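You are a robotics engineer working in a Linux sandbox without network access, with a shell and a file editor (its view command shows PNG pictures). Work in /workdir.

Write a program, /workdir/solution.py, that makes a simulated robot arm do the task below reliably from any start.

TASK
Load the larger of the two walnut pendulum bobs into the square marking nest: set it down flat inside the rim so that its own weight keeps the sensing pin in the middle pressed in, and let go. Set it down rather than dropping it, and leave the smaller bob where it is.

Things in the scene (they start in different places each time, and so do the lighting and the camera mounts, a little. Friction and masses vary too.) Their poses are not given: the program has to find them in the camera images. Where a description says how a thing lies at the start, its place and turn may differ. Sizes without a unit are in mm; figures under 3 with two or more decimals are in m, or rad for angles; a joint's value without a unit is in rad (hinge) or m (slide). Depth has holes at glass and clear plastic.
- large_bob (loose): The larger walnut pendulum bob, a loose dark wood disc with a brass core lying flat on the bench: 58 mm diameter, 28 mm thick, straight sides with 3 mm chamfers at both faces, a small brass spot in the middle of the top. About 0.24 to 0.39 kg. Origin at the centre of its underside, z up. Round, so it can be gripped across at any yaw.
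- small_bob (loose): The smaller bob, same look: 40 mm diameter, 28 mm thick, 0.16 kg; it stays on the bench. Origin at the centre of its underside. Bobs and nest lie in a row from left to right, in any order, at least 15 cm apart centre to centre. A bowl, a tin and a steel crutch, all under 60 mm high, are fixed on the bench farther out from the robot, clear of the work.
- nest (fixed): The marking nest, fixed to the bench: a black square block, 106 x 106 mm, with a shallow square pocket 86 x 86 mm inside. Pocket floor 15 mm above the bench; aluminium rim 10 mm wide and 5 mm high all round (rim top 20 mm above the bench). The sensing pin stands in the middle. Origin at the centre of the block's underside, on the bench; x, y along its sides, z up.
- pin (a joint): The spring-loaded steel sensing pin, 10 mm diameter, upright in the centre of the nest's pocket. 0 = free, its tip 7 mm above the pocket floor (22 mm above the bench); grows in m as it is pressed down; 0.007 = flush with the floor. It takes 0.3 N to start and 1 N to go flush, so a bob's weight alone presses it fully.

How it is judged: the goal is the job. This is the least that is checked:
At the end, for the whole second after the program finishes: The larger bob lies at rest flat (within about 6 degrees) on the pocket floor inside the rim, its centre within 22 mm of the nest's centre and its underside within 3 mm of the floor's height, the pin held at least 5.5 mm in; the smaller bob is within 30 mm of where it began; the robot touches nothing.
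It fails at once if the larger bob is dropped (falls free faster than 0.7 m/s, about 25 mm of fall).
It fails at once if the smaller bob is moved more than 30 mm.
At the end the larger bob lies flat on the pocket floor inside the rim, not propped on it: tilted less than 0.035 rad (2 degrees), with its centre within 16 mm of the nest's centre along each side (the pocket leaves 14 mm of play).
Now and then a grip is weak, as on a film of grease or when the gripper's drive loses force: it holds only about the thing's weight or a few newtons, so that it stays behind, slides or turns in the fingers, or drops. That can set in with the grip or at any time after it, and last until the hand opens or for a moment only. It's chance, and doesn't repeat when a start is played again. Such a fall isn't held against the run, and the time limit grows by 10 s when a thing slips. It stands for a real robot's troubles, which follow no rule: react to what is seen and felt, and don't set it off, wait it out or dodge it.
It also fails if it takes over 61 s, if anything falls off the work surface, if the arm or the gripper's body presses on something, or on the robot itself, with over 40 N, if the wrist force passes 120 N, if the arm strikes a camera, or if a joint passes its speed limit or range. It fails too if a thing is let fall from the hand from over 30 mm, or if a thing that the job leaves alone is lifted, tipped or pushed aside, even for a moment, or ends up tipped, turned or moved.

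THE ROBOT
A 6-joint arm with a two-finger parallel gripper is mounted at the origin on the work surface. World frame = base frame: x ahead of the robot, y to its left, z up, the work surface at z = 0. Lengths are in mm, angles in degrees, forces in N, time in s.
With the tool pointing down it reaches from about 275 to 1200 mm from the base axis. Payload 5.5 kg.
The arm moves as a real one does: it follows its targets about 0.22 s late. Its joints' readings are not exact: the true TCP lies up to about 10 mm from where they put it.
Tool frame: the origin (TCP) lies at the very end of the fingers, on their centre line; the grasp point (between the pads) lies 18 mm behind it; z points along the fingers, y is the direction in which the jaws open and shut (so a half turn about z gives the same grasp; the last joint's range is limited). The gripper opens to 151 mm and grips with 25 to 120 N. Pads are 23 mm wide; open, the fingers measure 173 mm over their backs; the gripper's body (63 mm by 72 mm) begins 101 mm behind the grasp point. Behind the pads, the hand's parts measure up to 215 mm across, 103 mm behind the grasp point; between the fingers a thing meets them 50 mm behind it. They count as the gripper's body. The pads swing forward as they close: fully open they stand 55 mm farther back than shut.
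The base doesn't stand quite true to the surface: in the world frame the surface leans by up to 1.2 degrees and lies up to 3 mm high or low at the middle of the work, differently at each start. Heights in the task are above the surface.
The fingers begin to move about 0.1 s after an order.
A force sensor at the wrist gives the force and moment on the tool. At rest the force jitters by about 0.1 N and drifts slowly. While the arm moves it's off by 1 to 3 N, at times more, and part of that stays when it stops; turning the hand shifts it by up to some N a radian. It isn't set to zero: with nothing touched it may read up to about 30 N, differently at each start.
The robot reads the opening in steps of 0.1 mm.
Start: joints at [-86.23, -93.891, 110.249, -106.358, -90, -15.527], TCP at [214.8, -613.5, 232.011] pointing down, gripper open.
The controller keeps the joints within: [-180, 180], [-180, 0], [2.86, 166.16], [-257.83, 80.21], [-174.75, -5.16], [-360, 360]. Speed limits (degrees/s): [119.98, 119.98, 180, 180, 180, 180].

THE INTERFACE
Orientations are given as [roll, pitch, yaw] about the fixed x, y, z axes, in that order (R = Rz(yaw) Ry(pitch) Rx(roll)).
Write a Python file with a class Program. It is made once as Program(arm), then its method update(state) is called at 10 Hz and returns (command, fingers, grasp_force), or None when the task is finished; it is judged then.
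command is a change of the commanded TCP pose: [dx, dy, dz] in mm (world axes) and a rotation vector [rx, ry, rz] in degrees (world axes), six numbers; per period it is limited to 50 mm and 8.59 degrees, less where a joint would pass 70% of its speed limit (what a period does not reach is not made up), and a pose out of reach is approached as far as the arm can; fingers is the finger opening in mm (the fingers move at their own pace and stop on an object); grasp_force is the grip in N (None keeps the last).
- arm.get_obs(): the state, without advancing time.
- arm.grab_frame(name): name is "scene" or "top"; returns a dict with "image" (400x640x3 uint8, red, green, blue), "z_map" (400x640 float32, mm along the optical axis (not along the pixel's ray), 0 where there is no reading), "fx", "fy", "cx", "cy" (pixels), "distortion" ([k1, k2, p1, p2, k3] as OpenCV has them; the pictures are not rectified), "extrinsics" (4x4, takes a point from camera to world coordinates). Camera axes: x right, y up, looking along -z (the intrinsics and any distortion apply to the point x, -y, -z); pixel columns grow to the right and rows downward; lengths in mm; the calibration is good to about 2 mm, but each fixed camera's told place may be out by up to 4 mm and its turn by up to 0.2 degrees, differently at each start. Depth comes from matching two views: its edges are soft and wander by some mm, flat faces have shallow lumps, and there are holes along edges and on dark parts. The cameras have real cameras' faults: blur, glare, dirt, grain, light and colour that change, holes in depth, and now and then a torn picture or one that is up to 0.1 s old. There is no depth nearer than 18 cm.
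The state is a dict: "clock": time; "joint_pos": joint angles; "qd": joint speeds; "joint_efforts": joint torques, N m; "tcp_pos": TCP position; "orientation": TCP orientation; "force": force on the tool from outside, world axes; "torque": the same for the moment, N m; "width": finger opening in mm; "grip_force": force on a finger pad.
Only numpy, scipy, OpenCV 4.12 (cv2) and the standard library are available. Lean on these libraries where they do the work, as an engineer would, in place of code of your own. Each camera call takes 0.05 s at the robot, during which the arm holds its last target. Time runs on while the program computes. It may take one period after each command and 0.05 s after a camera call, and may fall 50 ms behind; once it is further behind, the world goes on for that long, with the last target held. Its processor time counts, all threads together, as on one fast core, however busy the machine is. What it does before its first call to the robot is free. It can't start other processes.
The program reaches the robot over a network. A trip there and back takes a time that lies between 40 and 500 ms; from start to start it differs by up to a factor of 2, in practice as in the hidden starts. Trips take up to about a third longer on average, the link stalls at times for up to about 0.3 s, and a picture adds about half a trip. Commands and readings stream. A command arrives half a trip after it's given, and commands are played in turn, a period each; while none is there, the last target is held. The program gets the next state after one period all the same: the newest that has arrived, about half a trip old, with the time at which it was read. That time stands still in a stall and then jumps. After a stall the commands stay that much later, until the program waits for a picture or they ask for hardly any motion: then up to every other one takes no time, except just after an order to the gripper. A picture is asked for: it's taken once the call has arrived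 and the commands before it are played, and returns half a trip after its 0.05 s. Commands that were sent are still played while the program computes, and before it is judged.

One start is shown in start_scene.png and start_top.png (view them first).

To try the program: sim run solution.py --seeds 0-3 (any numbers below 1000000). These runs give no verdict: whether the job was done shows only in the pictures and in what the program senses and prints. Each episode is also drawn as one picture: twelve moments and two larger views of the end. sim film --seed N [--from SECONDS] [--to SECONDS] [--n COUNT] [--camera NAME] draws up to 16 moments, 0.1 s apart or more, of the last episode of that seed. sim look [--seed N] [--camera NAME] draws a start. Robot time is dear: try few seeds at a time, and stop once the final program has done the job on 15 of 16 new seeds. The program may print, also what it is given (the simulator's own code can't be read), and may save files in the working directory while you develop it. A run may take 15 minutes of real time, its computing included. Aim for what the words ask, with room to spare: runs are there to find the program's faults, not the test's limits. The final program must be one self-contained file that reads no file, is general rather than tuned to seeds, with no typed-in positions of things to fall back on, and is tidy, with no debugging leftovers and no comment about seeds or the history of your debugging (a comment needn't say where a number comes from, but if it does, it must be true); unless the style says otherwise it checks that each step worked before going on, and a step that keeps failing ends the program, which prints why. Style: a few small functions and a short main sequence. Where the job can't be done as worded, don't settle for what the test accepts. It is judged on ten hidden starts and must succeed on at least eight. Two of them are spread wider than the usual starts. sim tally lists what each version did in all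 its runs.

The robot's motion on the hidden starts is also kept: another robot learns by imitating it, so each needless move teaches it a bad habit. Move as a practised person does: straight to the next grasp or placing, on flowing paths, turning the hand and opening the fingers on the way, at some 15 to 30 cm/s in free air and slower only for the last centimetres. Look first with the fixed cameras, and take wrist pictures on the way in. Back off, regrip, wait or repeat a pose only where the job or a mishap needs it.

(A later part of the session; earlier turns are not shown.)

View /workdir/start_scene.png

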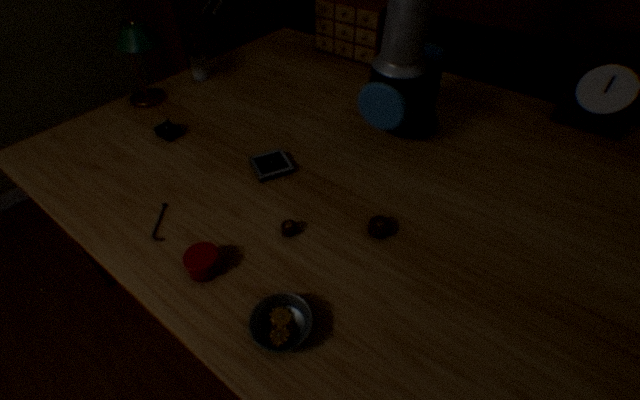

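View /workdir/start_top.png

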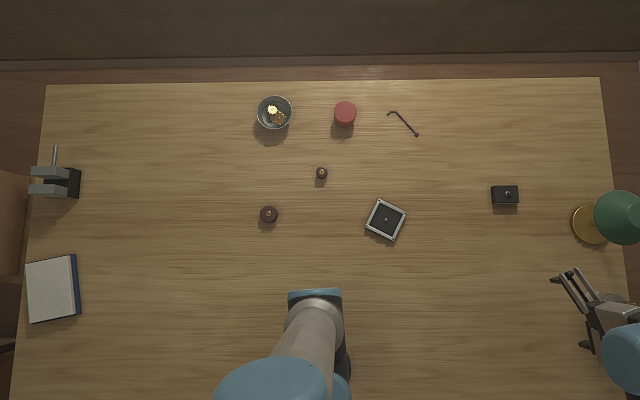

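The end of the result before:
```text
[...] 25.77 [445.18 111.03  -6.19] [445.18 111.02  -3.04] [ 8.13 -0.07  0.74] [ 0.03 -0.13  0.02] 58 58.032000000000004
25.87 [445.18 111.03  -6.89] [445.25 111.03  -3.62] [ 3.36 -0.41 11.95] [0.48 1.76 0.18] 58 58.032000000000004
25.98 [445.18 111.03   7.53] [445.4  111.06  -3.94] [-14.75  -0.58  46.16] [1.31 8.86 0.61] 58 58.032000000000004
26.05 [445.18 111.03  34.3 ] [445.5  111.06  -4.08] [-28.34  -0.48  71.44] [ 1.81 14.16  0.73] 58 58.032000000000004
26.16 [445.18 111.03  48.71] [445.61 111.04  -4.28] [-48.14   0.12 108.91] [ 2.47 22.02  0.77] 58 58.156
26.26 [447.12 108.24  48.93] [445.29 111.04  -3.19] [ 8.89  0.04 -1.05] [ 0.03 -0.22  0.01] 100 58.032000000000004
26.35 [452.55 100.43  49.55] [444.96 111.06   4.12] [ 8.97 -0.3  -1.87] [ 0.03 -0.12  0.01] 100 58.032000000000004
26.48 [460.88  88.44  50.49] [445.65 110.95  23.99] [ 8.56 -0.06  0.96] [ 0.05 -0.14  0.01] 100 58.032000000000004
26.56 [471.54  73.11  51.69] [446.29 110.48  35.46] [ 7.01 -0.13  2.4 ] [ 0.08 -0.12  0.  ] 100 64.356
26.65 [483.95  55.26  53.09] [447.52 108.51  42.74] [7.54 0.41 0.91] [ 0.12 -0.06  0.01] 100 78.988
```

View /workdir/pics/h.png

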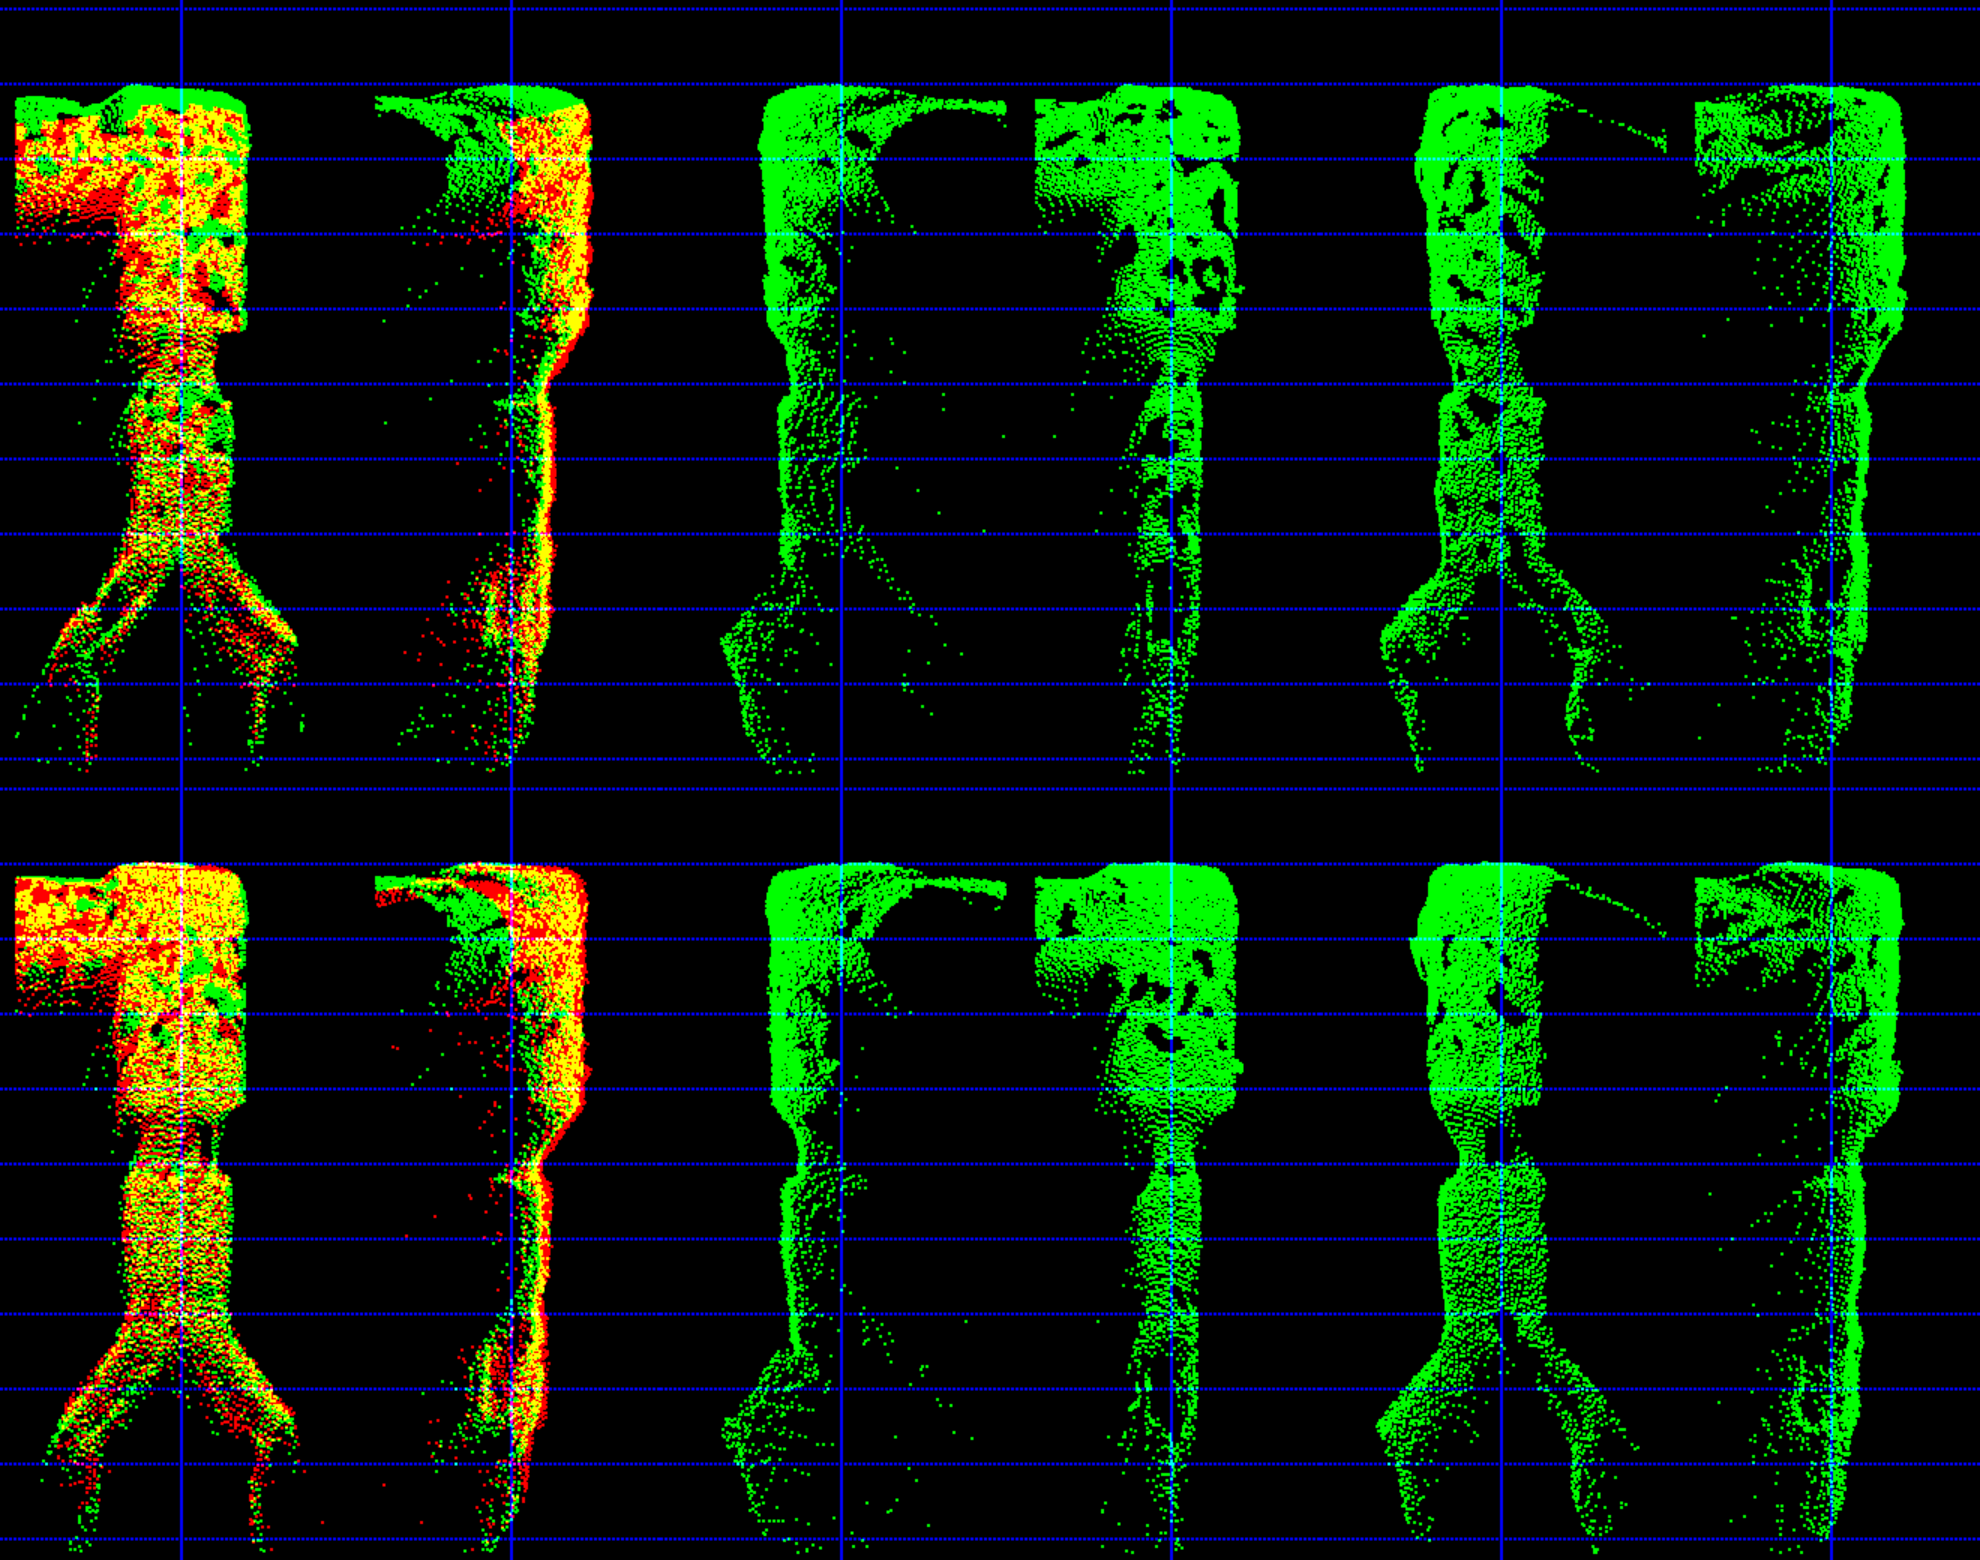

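```bash
cd /workdir; cat > per.py <<'E'
import cv2, numpy as np
from scipy import ndimage, optimize
from scipy.spatial.transform import Rotation
class View:
    def __init__(self, frame, bench=None):
        self.K = np.array([[frame["fx"], 0, frame["cx"]], [0, frame["fy"], frame["cy"]], [0, 0, 1]])
        self.distortion = np.asarray(frame["distortion"], float)
        size = frame["z_map"].shape[::-1]
        x, y = cv2.initInverseRectificationMap(self.K, self.distortion, None, np.eye(3), size, cv2.CV_32FC1)
        pose = frame["extrinsics"] @ np.diag([1, -1, -1, 1])
        depth = np.where(frame["z_map"] > 0, frame["z_map"], np.nan)
        local = np.dstack([x * depth, y * depth, depth])
        self.bench = fit_bench(apply(pose, local[::3, ::3])) if bench is None else bench
        self.pose = np.linalg.inv(self.bench) @ pose
        self.points = apply(self.pose, local)
        self.shade = np.log(frame["image"].astype(np.float32).mean(axis=2) + 4)
    def project(self, points):
        local = apply(np.linalg.inv(self.pose), points)
        return cv2.projectPoints(local.reshape(-1,3), np.zeros(3), np.zeros(3), self.K, self.distortion)[0].reshape(*points.shape[:-1], 2)
def apply(T,p): return p@T[:3,:3].T+T[:3,3]
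def in_work(p): return (p[...,0]>250)&(p[...,0]<850)&(abs(p[...,1])<500)
def fit_bench(points):
    p=points[in_work(points)]; keep=abs(p[:,2])<25
    A=np.c_[p[:,:2],np.ones(len(p))]
    for t in (10,6,5):
        c=np.linalg.lstsq(A[keep],p[keep,2],rcond=None)[0]; keep=abs(A@c-p[:,2])<t
    T=np.eye(4); T[:3,:3]=Rotation.from_rotvec([c[1],-c[0],0]).as_matrix(); T[2,3]=c[2]
    return T
def lumps(view):
    p=view.points
    m=in_work(p)&(p[...,2]>10)&(p[...,2]<70)
    lab,n=ndimage.label(cv2.morphologyEx(m.astype('u1'),cv2.MORPH_OPEN,np.ones((2,2))))
    out=[]
    for i,box in enumerate(ndimage.find_objects(lab),1):
        q=p[box][(lab[box]==i)&m[box]]
        if len(q)<25: continue
        top=np.percentile(q[:,2],75)
        q=q[q[:,2]>top-10]
        hull=cv2.convexHull(q[:,:2].astype('f4')); M=cv2.moments(hull)
        if M['m00']<300: continue
        out.append((M['m10']/M['m00'],M['m01']/M['m00'],top,2*np.sqrt(M['m00']/np.pi),cv2.minAreaRect(hull)[2]))
    return np.array(out)
def contrast(view,light,dark,shifts):
    s=[]
    for pts in(light,dark):
        uv=view.project(pts[None]+shifts[:,None]).astype('f4')
        s.append(cv2.remap(view.shade,uv,None,cv2.INTER_LINEAR))
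    return (s[0]-s[1]).mean(1)
def bob_edges(view,c,r=29):
    a=np.linspace(0,2*np.pi,48,endpoint=False); n=np.c_[np.cos(a),np.sin(a),0*a]
    near=n[:,:2]@(view.pose[:2,3]-c[:2])>0
    e=c+r*n; e[:,2]+=np.where(near,3,25)
    return e+3*n,e-3*n
def nest_edges(c,yaw):
    t=np.linspace(-34,34,12)
    def sq(r,z):
        s=np.c_[t*0+r,t,t*0+z]
        return c+np.vstack([Rotation.from_euler('z',yaw+k,degrees=True).apply(s) for k in(0,90,180,270)])
    return sq(46,20),sq(40,20)
def grid(r,step):
    g=np.arange(-r,r+.01,step); x,y=np.meshgrid(g,g); return np.c_[x.ravel(),y.ravel(),0*x.ravel()]
def align(view,edges):
    s=np.zeros(3)
    for g in(grid(14,2),grid(2,.5)):
        sc=contrast(view,*edges,s+g); s=s+g[sc.argmax()]
    return s,sc.max()
if __name__=='__main__':
    import pickle,glob,time
    np.set_printoptions(precision=1,suppress=True,linewidth=200)
    for p in sorted(glob.glob('data/*.pkl')):
        print(p)
        for name,f in pickle.load(open(p,'rb'))['f'][:4]:
            t=time.time(); v=View(f); L=lumps(v)
            if p.endswith('864.pkl'): print(L)
            b=min(L,key=lambda l:abs(l[3]-56)+abs(l[2]-28)); sm=min(L,key=lambda l:abs(l[3]-38)+abs(l[2]-28)); n=min(L,key=lambda l:abs(l[3]-120)+2*abs(l[2]-18))
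            c=np.r_[b[:2],0]; s,sc=align(v,bob_edges(v,c))
            cn=np.r_[n[:2],0]; (sn,scn),yaw=max(((align(v,nest_edges(cn,n[4]+d)),n[4]+d) for d in(-9,-6,-3,0,3,6,9)),key=lambda r:r[0][1])
            print(f'{name:6}',sm[2:4],b[2:4],n[2:4],'bob',(c+s)[:2],s[:2],round(sc,2),'nest',(cn+sn)[:2],sn[:2],round(scn,2),round(yaw%90),round(yaw-n[4]),'vec',(cn+sn-c-s)[:2],'tilt',np.degrees(v.bench[:2,2]),round(time.time()-t,2))
E
python3 per.py
```

```text
data/0_864.pkl
[[ 837.2  -52.7   53.4   34.3   88.8]
 [ 807.8  204.9   26.4  106.6   89.8]
 [ 553.5  247.3   17.8  120.3   57.4]
 [ 566.3  -43.4   29.1   47.2   89.7]
 [ 564.7 -283.9   31.2   32.1    0.5]]
top    [31.2 32.1] [29.1 47.2] [ 17.8 120.3] bob [566.3 -44.9] [ 0.  -1.5] 0.47 nest [557.5 247.8] [4.  0.5] 0.76 54 -3 vec [ -8.8 292.7] tilt [ 0.1 -0.7] 0.11
[[ 562.1 -287.7   25.2   35.3   64.2]
 [ 559.4  -46.4   31.8   48.5   37.4]
 [ 546.3  247.1   18.3  124.2   53.7]
 [ 838.5  -57.4   54.4   41.1   89.7]
 [ 794.7  188.6   29.5  123.2    2.3]]
scene  [25.2 35.3] [31.8 48.5] [ 18.3 124.2] bob [557.4 -47.9] [-2.  -1.5] 1.01 nest [548.8 247.6] [2.5 0.5] 1.32 57 3 vec [ -8.6 295.5] tilt [ 0.2 -0.8] 0.1
[[ 838.4  -53.4   51.7   30.9   89.5]
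 [ 809.1  204.    25.9  105.    90. ]
 [ 555.3  247.4   18.4  118.9   55.9]
 [ 564.1  -47.    26.9   49.1   11.3]
 [ 565.9 -287.1   29.6   30.2   66.8]]
top    [29.6 30.2] [26.9 49.1] [ 18.4 118.9] bob [566.1 -45. ] [2. 2.] 0.47 nest [557.8 248.4] [2.5 1. ] 0.75 56 0 vec [ -8.3 293.4] tilt [ 0.  -0.7] 0.09
[[ 557.3 -286.3   27.5   25.7   44.9]
 [ 558.7  -48.4   29.    55.6   51.3]
 [ 545.   246.4   18.1  126.8   55.5]
 [ 838.1  -56.4   53.2   41.2   88.4]
 [ 796.2  193.    28.8  119.4   70.1]]
scene  [27.5 25.7] [29.  55.6] [ 18.1 126.8] bob [558.2 -47.4] [-0.5  1. ] 0.94 nest [548.5 246.9] [3.5 0.5] 1.4 55 0 vec [ -9.7 294.4] tilt [ 0.2 -0.8] 0.1
data/1_869.pkl
top    [25.5 34.5] [29.8 48. ] [ 17.5 121.9] bob [548.3 111.5] [4.  1.5] 0.42 nest [581.9 -79.2] [6.5 3.5] 0.92 7 0 vec [  33.5 -190.7] tilt [-1.2 -0.2] 0.1
scene  [24.5 39.1] [26.3 54.3] [ 17.7 127.1] bob [547.3 114.2] [-0.5  1. ] 0.73 nest [581.1 -76.4] [8. 2.] 1.05 6 3 vec [  33.8 -190.7] tilt [-1.2 -0.2] 0.09
top    [25.1 35.1] [30.1 50.3] [ 18.5 118.8] bob [548.1 111.8] [0.  2.5] 0.43 nest [581.4 -79.6] [2.5 3.5] 0.92 4 -3 vec [  33.3 -191.3] tilt [-1.1 -0.2] 0.1
scene  [25.9 38.5] [26.2 54.9] [ 17.9 124.7] bob [546.6 114. ] [-2.5 -0.5] 0.71 nest [581.4 -76.1] [ 6. -1.] 1.05 5 0 vec [  34.9 -190.1] tilt [-1.2 -0.2] 0.09
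data/2_867.pkl
top    [27.1 31.7] [30.2 49.7] [ 18.5 118.4] bob [487.8 116.1] [-2.5  2.5] 0.46 nest [ 591.3 -234.2] [1.5 2.5] 1.14 62 0 vec [ 103.5 -350.3] tilt [-0.4 -0.7] 0.1
scene  [29.8 32.9] [27.9 50.6] [ 16.9 120.7] bob [485.9 120. ] [ 2.  -2.5] 0.81 nest [ 585.1 -231. ] [2.5 0. ] 1.3 63 -3 vec [  99.2 -351. ] tilt [-0.2 -1. ] 0.09
top    [27.1 30.3] [30.9 50.4] [ 19.6 121.4] bob [487.7 116.1] [-1.5  3. ] 0.43 nest [ 591.2 -234.5] [2.  4.5] 1.1 64 3 vec [ 103.4 -350.6] tilt [-0.3 -0.8] 0.09
scene  [28.3 36.1] [28.  48.7] [ 16.  121.3] bob [485.6 119.9] [-0.5  0.5] 0.82 nest [ 585.  -231.2] [2.  2.5] 1.3 61 0 vec [  99.4 -351.1] tilt [-0.2 -1. ] 0.1
data/3_868.pkl
top    [27.  32.3] [28.4 52.9] [ 17.9 116.3] bob [548.3 117.8] [0. 1.] 0.41 nest [529.6 -58.2] [0. 5.] 0.94 31 0 vec [ -18.7 -176. ] tilt [ 1.1 -0.1] 0.09
scene  [24.9 24.8] [27.3 54.8] [ 17.5 116.4] bob [556.5 115.3] [2. 3.] 1.06 nest [537.2 -62.6] [ 1.5 -2.5] 1.12 31 3 vec [ -19.4 -177.9] tilt [ 0.9 -0. ] 0.1
top    [26.3 36.7] [27.5 55. ] [ 18.5 115.8] bob [548.4 118.2] [ 1. -1.] 0.41 nest [529.5 -58.3] [1.5 7.5] 0.94 30 -3 vec [ -18.8 -176.5] tilt [ 1.1 -0.2] 0.1
scene  [33.1 44. ] [28.9 55.2] [ 17.4 121.6] bob [556.5 114.9] [0. 0.] 1.0 nest [536.7 -62.3] [1.5 0. ] 1.16 34 3 vec [ -19.8 -177.2] tilt [ 0.9 -0.1] 0.09
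data/4_1910.pkl
top    [28.4 30.6] [29.1 52. ] [ 18.8 117.5] bob [ 570.5 -288.8] [-0.5 -1. ] 0.46 nest [540.9 255. ] [0.5 1.5] 0.93 74 -6 vec [-29.6 543.8] tilt [ 0.1 -1. ] 0.1
scene  [28.8 33.3] [29.3 48.7] [ 18.4 123. ] bob [ 577.  -286.1] [-3. -1.] 1.03 nest [546.6 255. ] [ 2.  -0.5] 1.81 76 0 vec [-30.3 541.1] tilt [ 0.1 -0.9] 0.1
top    [26.4 34.2] [29.8 53.3] [ 17.7 115.1] bob [ 570.4 -288.7] [0.5 0. ] 0.46 nest [540.4 255. ] [1.5 1. ] 0.92 76 -3 vec [-30.  543.8] tilt [ 0.1 -1. ] 0.1
scene  [27.7 32.9] [28.7 46.8] [ 17.9 122.6] bob [ 577.3 -286.2] [-2.  -0.5] 1.09 nest [546.3 255.3] [ 3.5 -2. ] 1.78 74 -3 vec [-31.  541.4] tilt [ 0.2 -0.9] 0.09
data/5_1907.pkl
top    [23.3 38.3] [25.5 51.4] [ 18.4 115. ] bob [585.7  91.4] [-0.5  1.5] 0.37 nest [ 551.3 -145.9] [3.5 3.5] 0.99 60 0 vec [ -34.5 -237.2] tilt [0.8 0.2] 0.1
scene  [29.1 35. ] [28.3 47.6] [ 18.8 115.5] bob [590.5  93.8] [-1. -3.] 0.95 nest [ 555.  -144.2] [-3.5  2.5] 1.28 62 -3 vec [ -35.6 -237.9] tilt [0.8 0.1] 0.09
top    [28.2 31.5] [24.2 57.2] [ 17.9 115.7] bob [841.9 254.1] [11.  10.5] 0.08 nest [ 551.5 -145.6] [3.  4.5] 1.01 62 0 vec [-290.4 -399.8] tilt [0.8 0.2] 0.1
scene  [30.7 36.3] [27.9 56.3] [ 16.5 123.2] bob [589.8  93.9] [2.5 1. ] 0.96 nest [ 555.6 -144.4] [5. 2.] 1.36 62 0 vec [ -34.2 -238.3] tilt [0.8 0.1] 0.09
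```

```bash
cd /workdir; cat > v4.py <<'E'
import pickle,glob
from per import *
np.set_printoptions(precision=1,suppress=True,linewidth=200)
ims=[]
for p in sorted(glob.glob('data2/*.pkl')):
  log,pics=pickle.load(open(p,'rb'))
  v0=View(pics[0][2]); 
  k=np.argmax([s['force'][2] for s,_,_ in log]); print('touch in scene bench',apply(np.linalg.inv(v0.bench),log[k-3][0]['tcp_pos']),log[k-3][0]['force'])
  for tag,n,f,st in pics:
    if n!='scene' or tag not in('hover40','nest','side','grip40'):continue
    v=View(f,v0.bench); T=np.eye(4); T[:3,:3]=Rotation.from_euler('xyz',st['orientation'],degrees=True).as_matrix();T[:3,3]=st['tcp_pos']; T=np.linalg.inv(v.bench)@T
    Q=apply(np.linalg.inv(T),v.points)
    m=(abs(Q[...,0])<45)&(abs(Q[...,1])<22)&(Q[...,2]<-160)&(Q[...,2]>-225); x=np.median(Q[m][:,0])
    m=(abs(Q[...,0])<65)&(abs(Q[...,1])<55)&(Q[...,2]<-300)&(Q[...,2]>-345); q=Q[m]
    r=optimize.least_squares(lambda a:np.hypot(q[:,0]-a[0],q[:,1]-a[1])-a[2],[0,0,45],loss='cauchy').x
    print(tag,'face',round(x,1),'cyl',r)
    y,z=np.meshgrid(np.arange(-110,110,.5),np.arange(-260,30,.5))
    G=np.dstack([y*0+x-19+11.5,y,z]); uv=v.project(apply(T,G)).astype('f4')
    im=cv2.remap(f['image'][...,::-1].copy(),uv,None,cv2.INTER_CUBIC); im=np.clip(im*(130/np.median(im)),0,255).astype('u1')
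    im[0::40,::4]=(255,255,0); im[::4,20::40]=(255,255,0); im[520,::2]=(0,0,255); im[::2,220]=(0,0,255)
    ims.append(im)
cv2.imwrite('pics/h.png',np.vstack([np.hstack(ims[:4]),np.hstack(ims[4:])]))
E
python3 v4.py
```

View /workdir/pics/h.png

```text
touch in scene bench [447.2 120.8  -0.5] [ -7.5 -14.4  15. ]
hover40 face 23.6 cyl [ 7.1  0.3 40.9]
grip40 face 23.1 cyl [ 1.8 -1.9 46.2]
side face 21.9 cyl [ 0.  -1.1 46.8]
nest face 25.8 cyl [ 4.6 -2.  44.8]
touch in scene bench [445.4 111.1   1.1] [ 3.4 -0.4 12. ]
hover40 face 21.7 cyl [-0.5 -2.8 45.1]
grip40 face 19.5 cyl [-0.3 -3.7 45.4]
side face 17.1 cyl [-2.3 -1.2 46.4]
nest face 22.6 cyl [ 4.5 -2.6 42. ]
```

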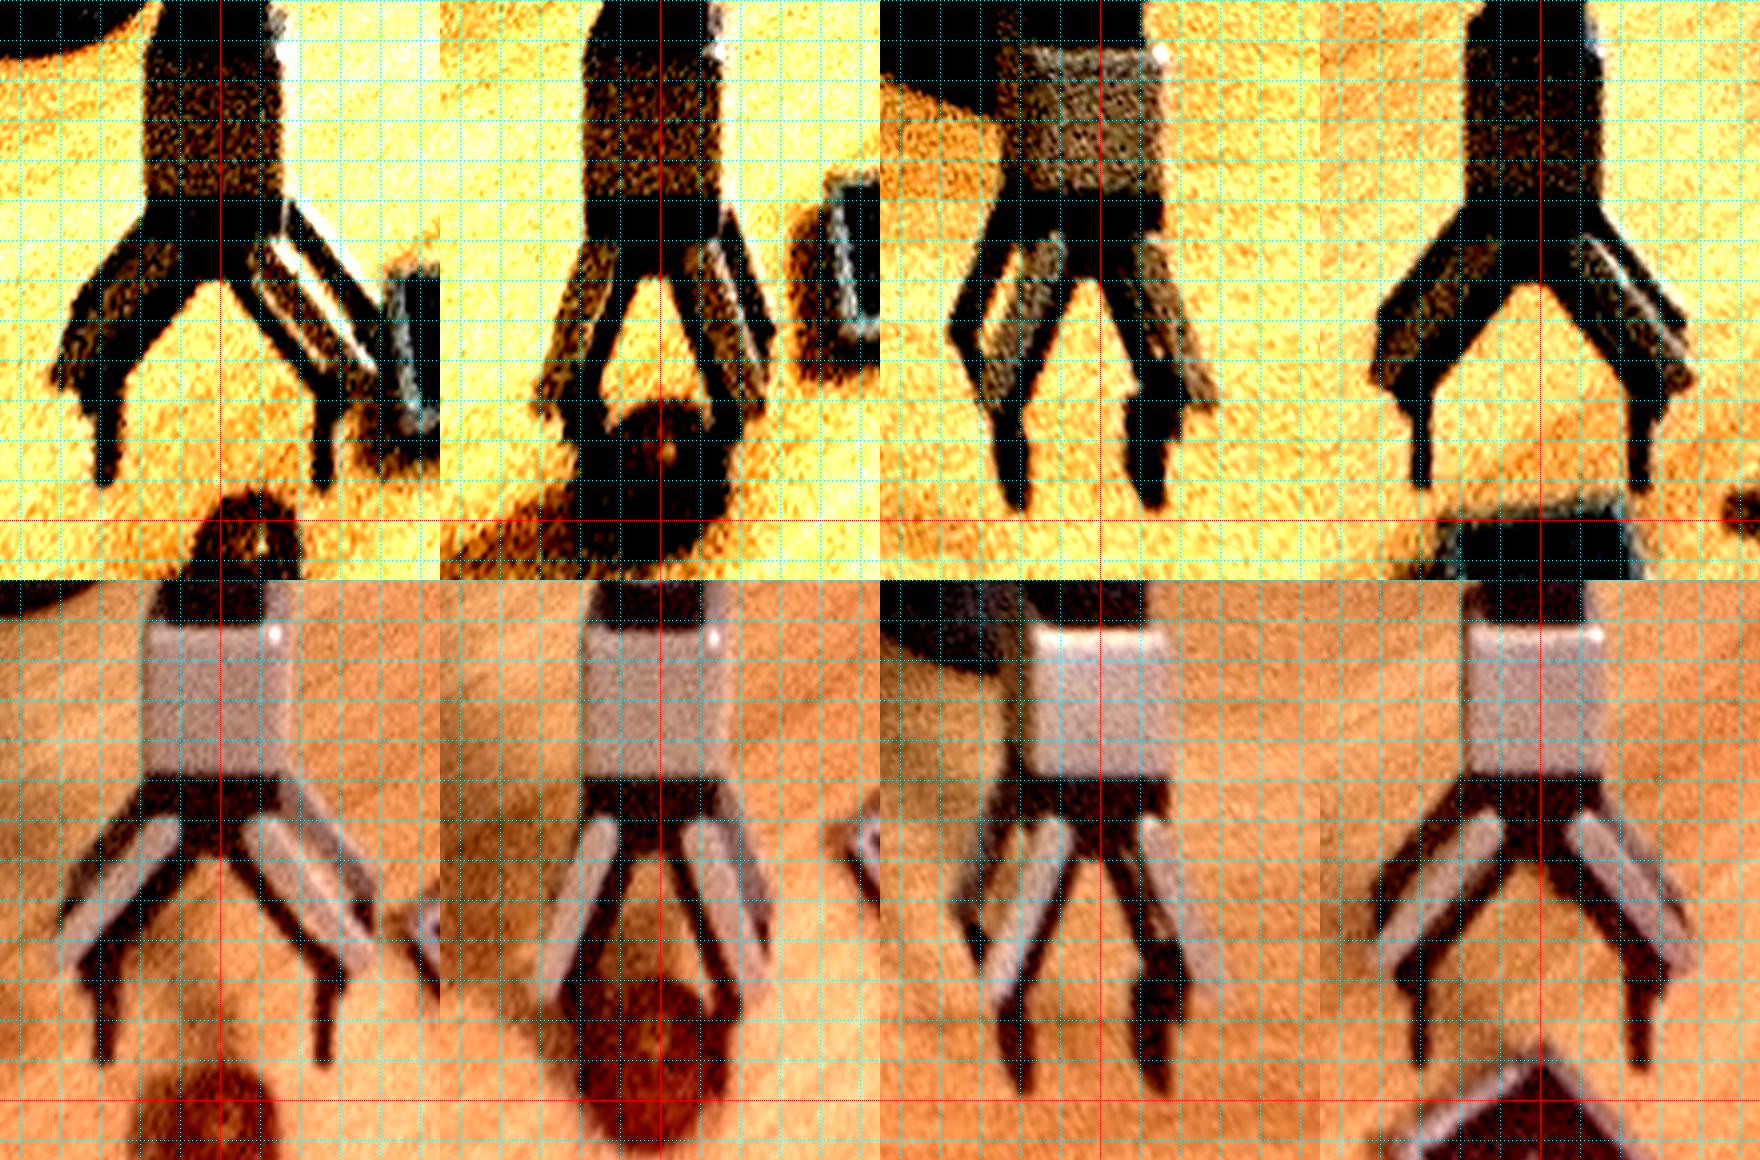

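```bash
cd /workdir; cat > v5.py <<'E'
import pickle,glob
from per import *
np.set_printoptions(precision=1,suppress=True,linewidth=200)
OUT=[(7,-116),(46,-70),(49.5,-55),(49.5,-16),(60,-16),(60,-48)]
def hand_edges():
    L=[];D=[]
    for a,b in zip(OUT,OUT[1:]):
        a=np.array(a,float);b=np.array(b,float); n=np.array([a[1]-b[1],b[0]-a[0]]);n/=np.linalg.norm(n)
        e=np.linspace(a,b,12)[1:-1]; L.append(e+3*n);D.append(e-3*n)
    f=lambda e:np.vstack([np.c_[np.full(len(e),11.5),e*[s,1]] for s in(1,-1)])
    return f(np.vstack(L)),f(np.vstack(D))
for p in sorted(glob.glob('data2/*.pkl')):
  log,pics=pickle.load(open(p,'rb'))
  v0=View(pics[0][2]); 
  ve=View(pics[-2][2],v0.bench); b=min(lumps(ve),key=lambda l:abs(l[3]-56)+abs(l[2]-28)); c=np.r_[b[:2],0]; s,sc=align(ve,bob_edges(ve,c))
  for tag,n,f,st in pics:
    if n!='scene' or tag not in('hover40','nest'):continue
    v=View(f,v0.bench); T=np.eye(4); T[:3,:3]=Rotation.from_euler('xyz',st['orientation'],degrees=True).as_matrix();T[:3,3]=st['tcp_pos']; T=np.linalg.inv(v.bench)@T
    Q=apply(np.linalg.inv(T),v.points)
    m=(abs(Q[...,0])<45)&(abs(Q[...,1])<22)&(Q[...,2]<-160)&(Q[...,2]>-225); x=np.median(Q[m][:,0])-19
    l,d=[apply(T,e+[x,0,0]) for e in hand_edges()]
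    g=grid(16,.5)[:,[2,0,1]]; sc=contrast(v,l,d,g@T[:3,:3].T); o=g[sc.argmax()]+[x,0,0]
    print(tag,o,round(sc.max(),2),m.sum(),'truth(tool)',T[:3,:3].T@(c+s-T[:3,3]) if tag=='hover40' else '')
E
python3 v5.py
```

```text
hover40 [ 4.6 -3.   0. ] 1.59 487 truth(tool) [ 4.6 -4.6 54.3]
nest [ 6.8 -5.   0. ] 1.75 459 truth(tool) 
hover40 [ 2.7 -3.  -2.5] 1.19 481 truth(tool) [-0.7 -4.4 51.3]
nest [ 3.6 -5.5 -0.5] 1.23 430 truth(tool)
```

```bash
cd /workdir; cat > probe3.py <<'E'
import pickle, numpy as np
class Program:
    def __init__(s, arm): s.arm=arm
    def update(s, st):
        pickle.dump([s.arm.grab_frame('scene') for i in range(70)],open('many.pkl','wb'))
E
sim run probe3.py --seeds 6 | head -3; python3 - <<'E'
import pickle,numpy as np,cv2
from per import *
np.set_printoptions(precision=1,suppress=True,linewidth=200)
F=pickle.load(open('many.pkl','rb')); G=np.array([cv2.GaussianBlur(f['image'].astype('f4').mean(2),(0,0),1.5) for f in F]); G/=G.mean((1,2),keepdims=True); M=np.median(G,0)
e=np.abs(G-M).mean((1,2)); print(e*100); Z=np.array([f['z_map'] for f in F]); print((Z==0).mean((1,2))*100)
k=np.argsort(-e)[:2]
cv2.imwrite('pics/h.png',np.vstack([np.hstack([np.clip(G[i]*100,0,255),np.clip(128+(G[i]-M)*300,0,255),np.clip(128+(Z[i]-np.median(Z,0))*5,0,255)]) for i in k]))
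R=[]
for f in F:
    v=View(f);L=lumps(v); L=L[L[:,0]<720];b=min(L,key=lambda l:abs(l[3]-56)+abs(l[2]-28));c=np.r_[b[:2],0]; s,sc=align(v,bob_edges(v,c)); R.append([*(c+s)[:2],*s[:2],*b[2:4],sc])
R=np.array(R);print(R.mean(0),R.std(0),R.min(0),R.max(0),sep='\n')
E
```

View /workdir/pics/h.png

```text
seed 6: stopped at 19.41 s: the program stopped with an error, or used up its computing time (19.41 s)
  peaks (forces smoothed over 0.04 s; joint_speed as a share of its limit): {'wrist_N': 0.04, 'joint_speed': 0.0}
  printed:
Traceback (most recent call last):
  File "<stdin>", line 4, in <module>
_pickle.UnpicklingError: pickle data was truncated
```

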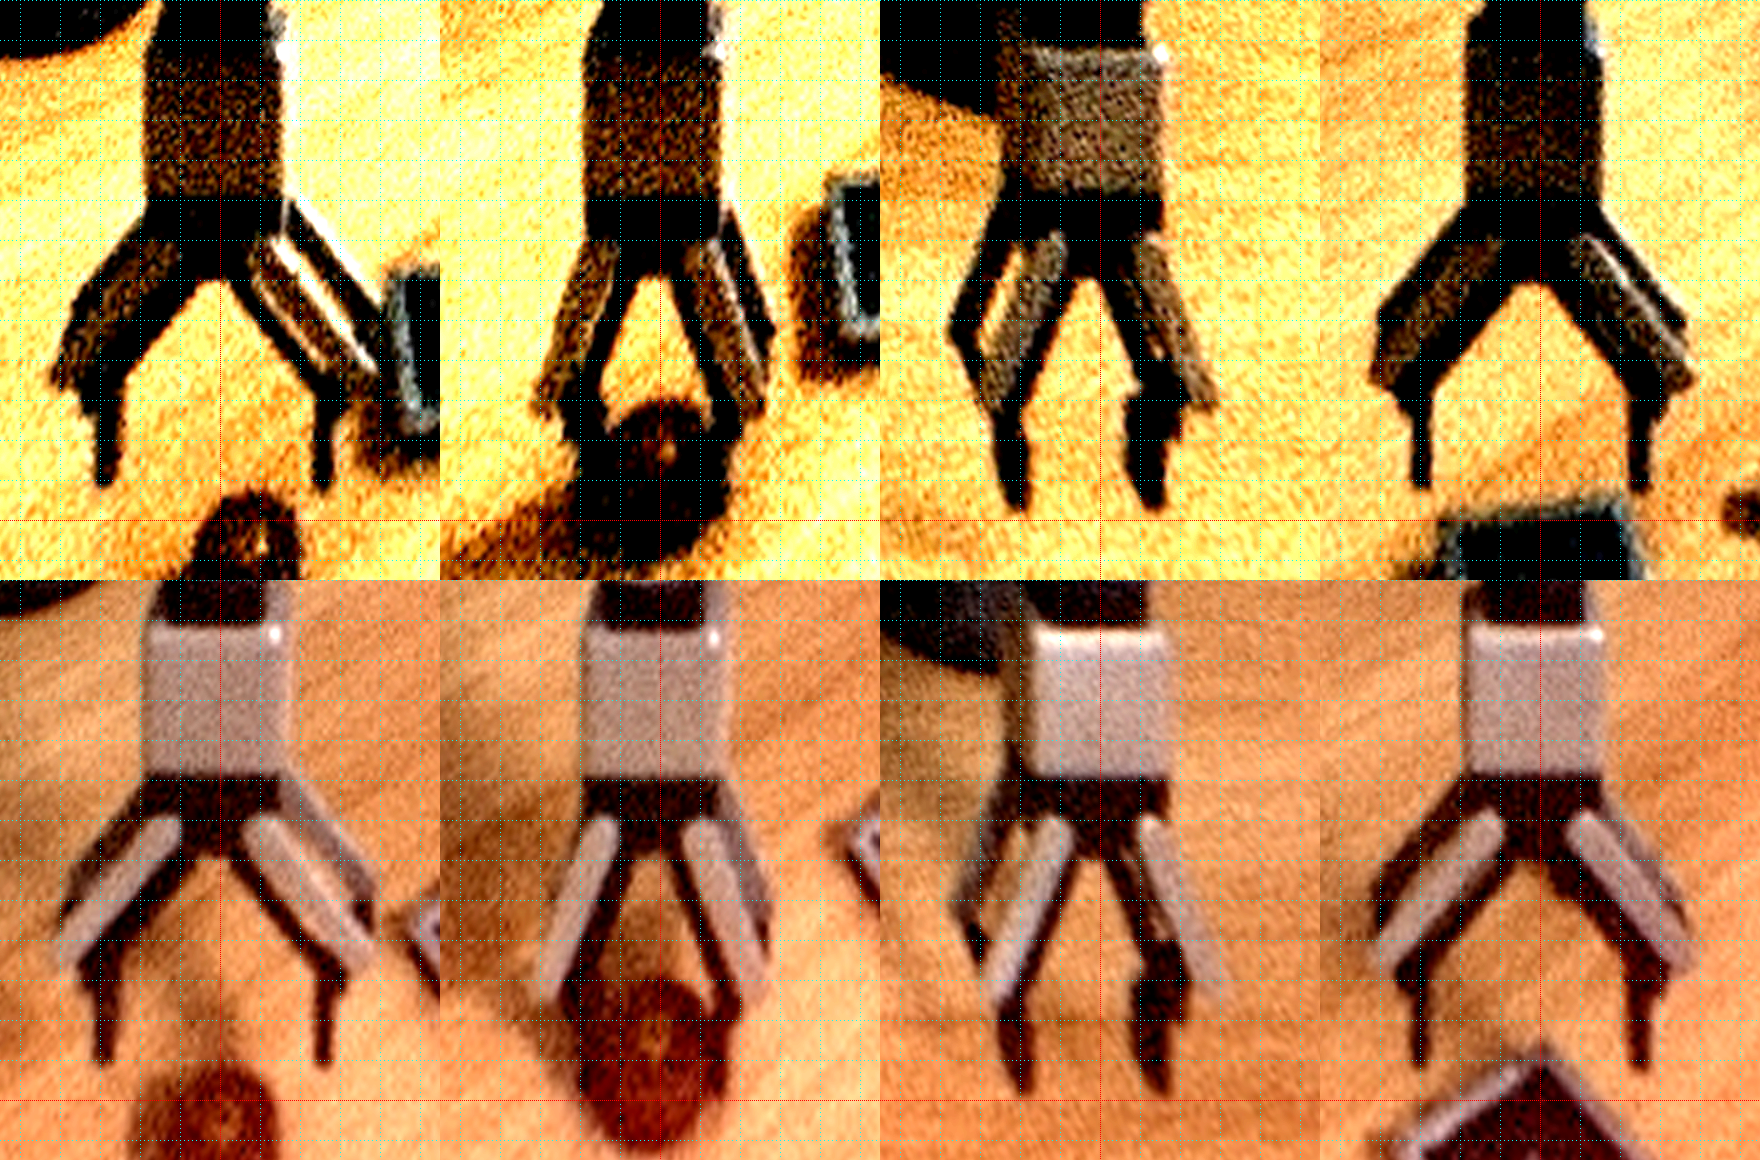

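```bash
cd /workdir; ls -l many.pkl; rm many.pkl; mkdir -p many; cat > probe3.py <<'E'
import pickle, numpy as np
class Program:
    def __init__(s, arm): s.arm=arm
    def update(s, st):
        for i in range(60): pickle.dump(s.arm.grab_frame('scene'),open(f'many/{i}.pkl','wb'))
E
sim run probe3.py --seeds 6 | head -8; python3 - <<'E'
import pickle,numpy as np,cv2,glob
from per import *
np.set_printoptions(precision=1,suppress=True,linewidth=200)
F=[pickle.load(open(p,'rb')) for p in glob.glob('many/*')]; G=np.array([cv2.GaussianBlur(f['image'].astype('f4').mean(2),(0,0),1.5) for f in F]); G/=G.mean((1,2),keepdims=True); M=np.median(G,0)
e=np.abs(G-M).mean((1,2)); print(e*100); Z=np.array([f['z_map'] for f in F]); print((Z==0).mean((1,2))*100)
k=np.argsort(-e)[:2]
cv2.imwrite('pics/h.png',np.vstack([np.hstack([np.clip(G[i]*100,0,255),np.clip(128+(G[i]-M)*300,0,255),np.clip(128+(Z[i]-np.median(Z,0))*5,0,255)]) for i in k]))
R=[]
for f in F:
    v=View(f);L=lumps(v); L=L[L[:,0]<720];b=min(L,key=lambda l:abs(l[3]-56)+abs(l[2]-28));c=np.r_[b[:2],0]; s,sc=align(v,bob_edges(v,c)); R.append([*(c+s)[:2],*s[:2],*b[2:4],sc])
R=np.array(R);print(R.mean(0),R.std(0),R.min(0),R.max(0),sep='\n')
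E
```

View /workdir/pics/h.png

```text
-rw-r--r-- 1 agent agent 67108864 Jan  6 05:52 many.pkl
seed 6: ran (17.85 s)
  peaks (forces smoothed over 0.04 s; joint_speed as a share of its limit): {'wrist_N': 0.04, 'joint_speed': 0.0}
1 run
[1. 1. 1. 1. 1. 1. 1. 1. 1. 1. 1. 1. 1. 1. 1. 1. 1. 1. 1. 1. 1. 1. 1. 1. 1. 1. 1. 1. 1. 1. 1. 1. 1. 1. 1. 1. 1. 1. 1. 1. 1. 1. 1. 1. 1. 1. 1. 1. 1. 1. 1. 1. 1. 1. 1. 1. 1. 1. 1. 1.]
[ 9.7  9.4  9.6  9.7  9.8  9.7  9.9  9.6  9.4  9.6  9.6  9.9  9.9  9.8  9.8  9.8  9.5 10.  10.   9.7 10.4 10.2  9.8  9.8  9.4  9.5  9.6  9.9  9.9  9.5  9.6  9.9  9.5  9.9  9.8  9.9  9.5  9.5 10.2
  9.7  9.8  9.8  9.5  9.7  9.7  9.5  9.5  9.8  9.5  9.7  9.6 10.   9.9 10.   9.8  9.6  9.8  9.6  9.9  9.9]
[ 508.2 -275.2   -0.4   -1.4   26.8   52.5    0.7]
[17.  61.5  3.   4.   1.1  5.7  0.1]
[ 503.7 -287.5   -7.5  -13.5   23.5   37.6    0.3]
[600.4  56.   12.5  11.   29.2  62.8   0.8]
[ WARN:0@1.984] global loadsave.cpp:1063 imwrite_ Unsupported depth image for selected encoder is fallbacked to CV_8U.
```

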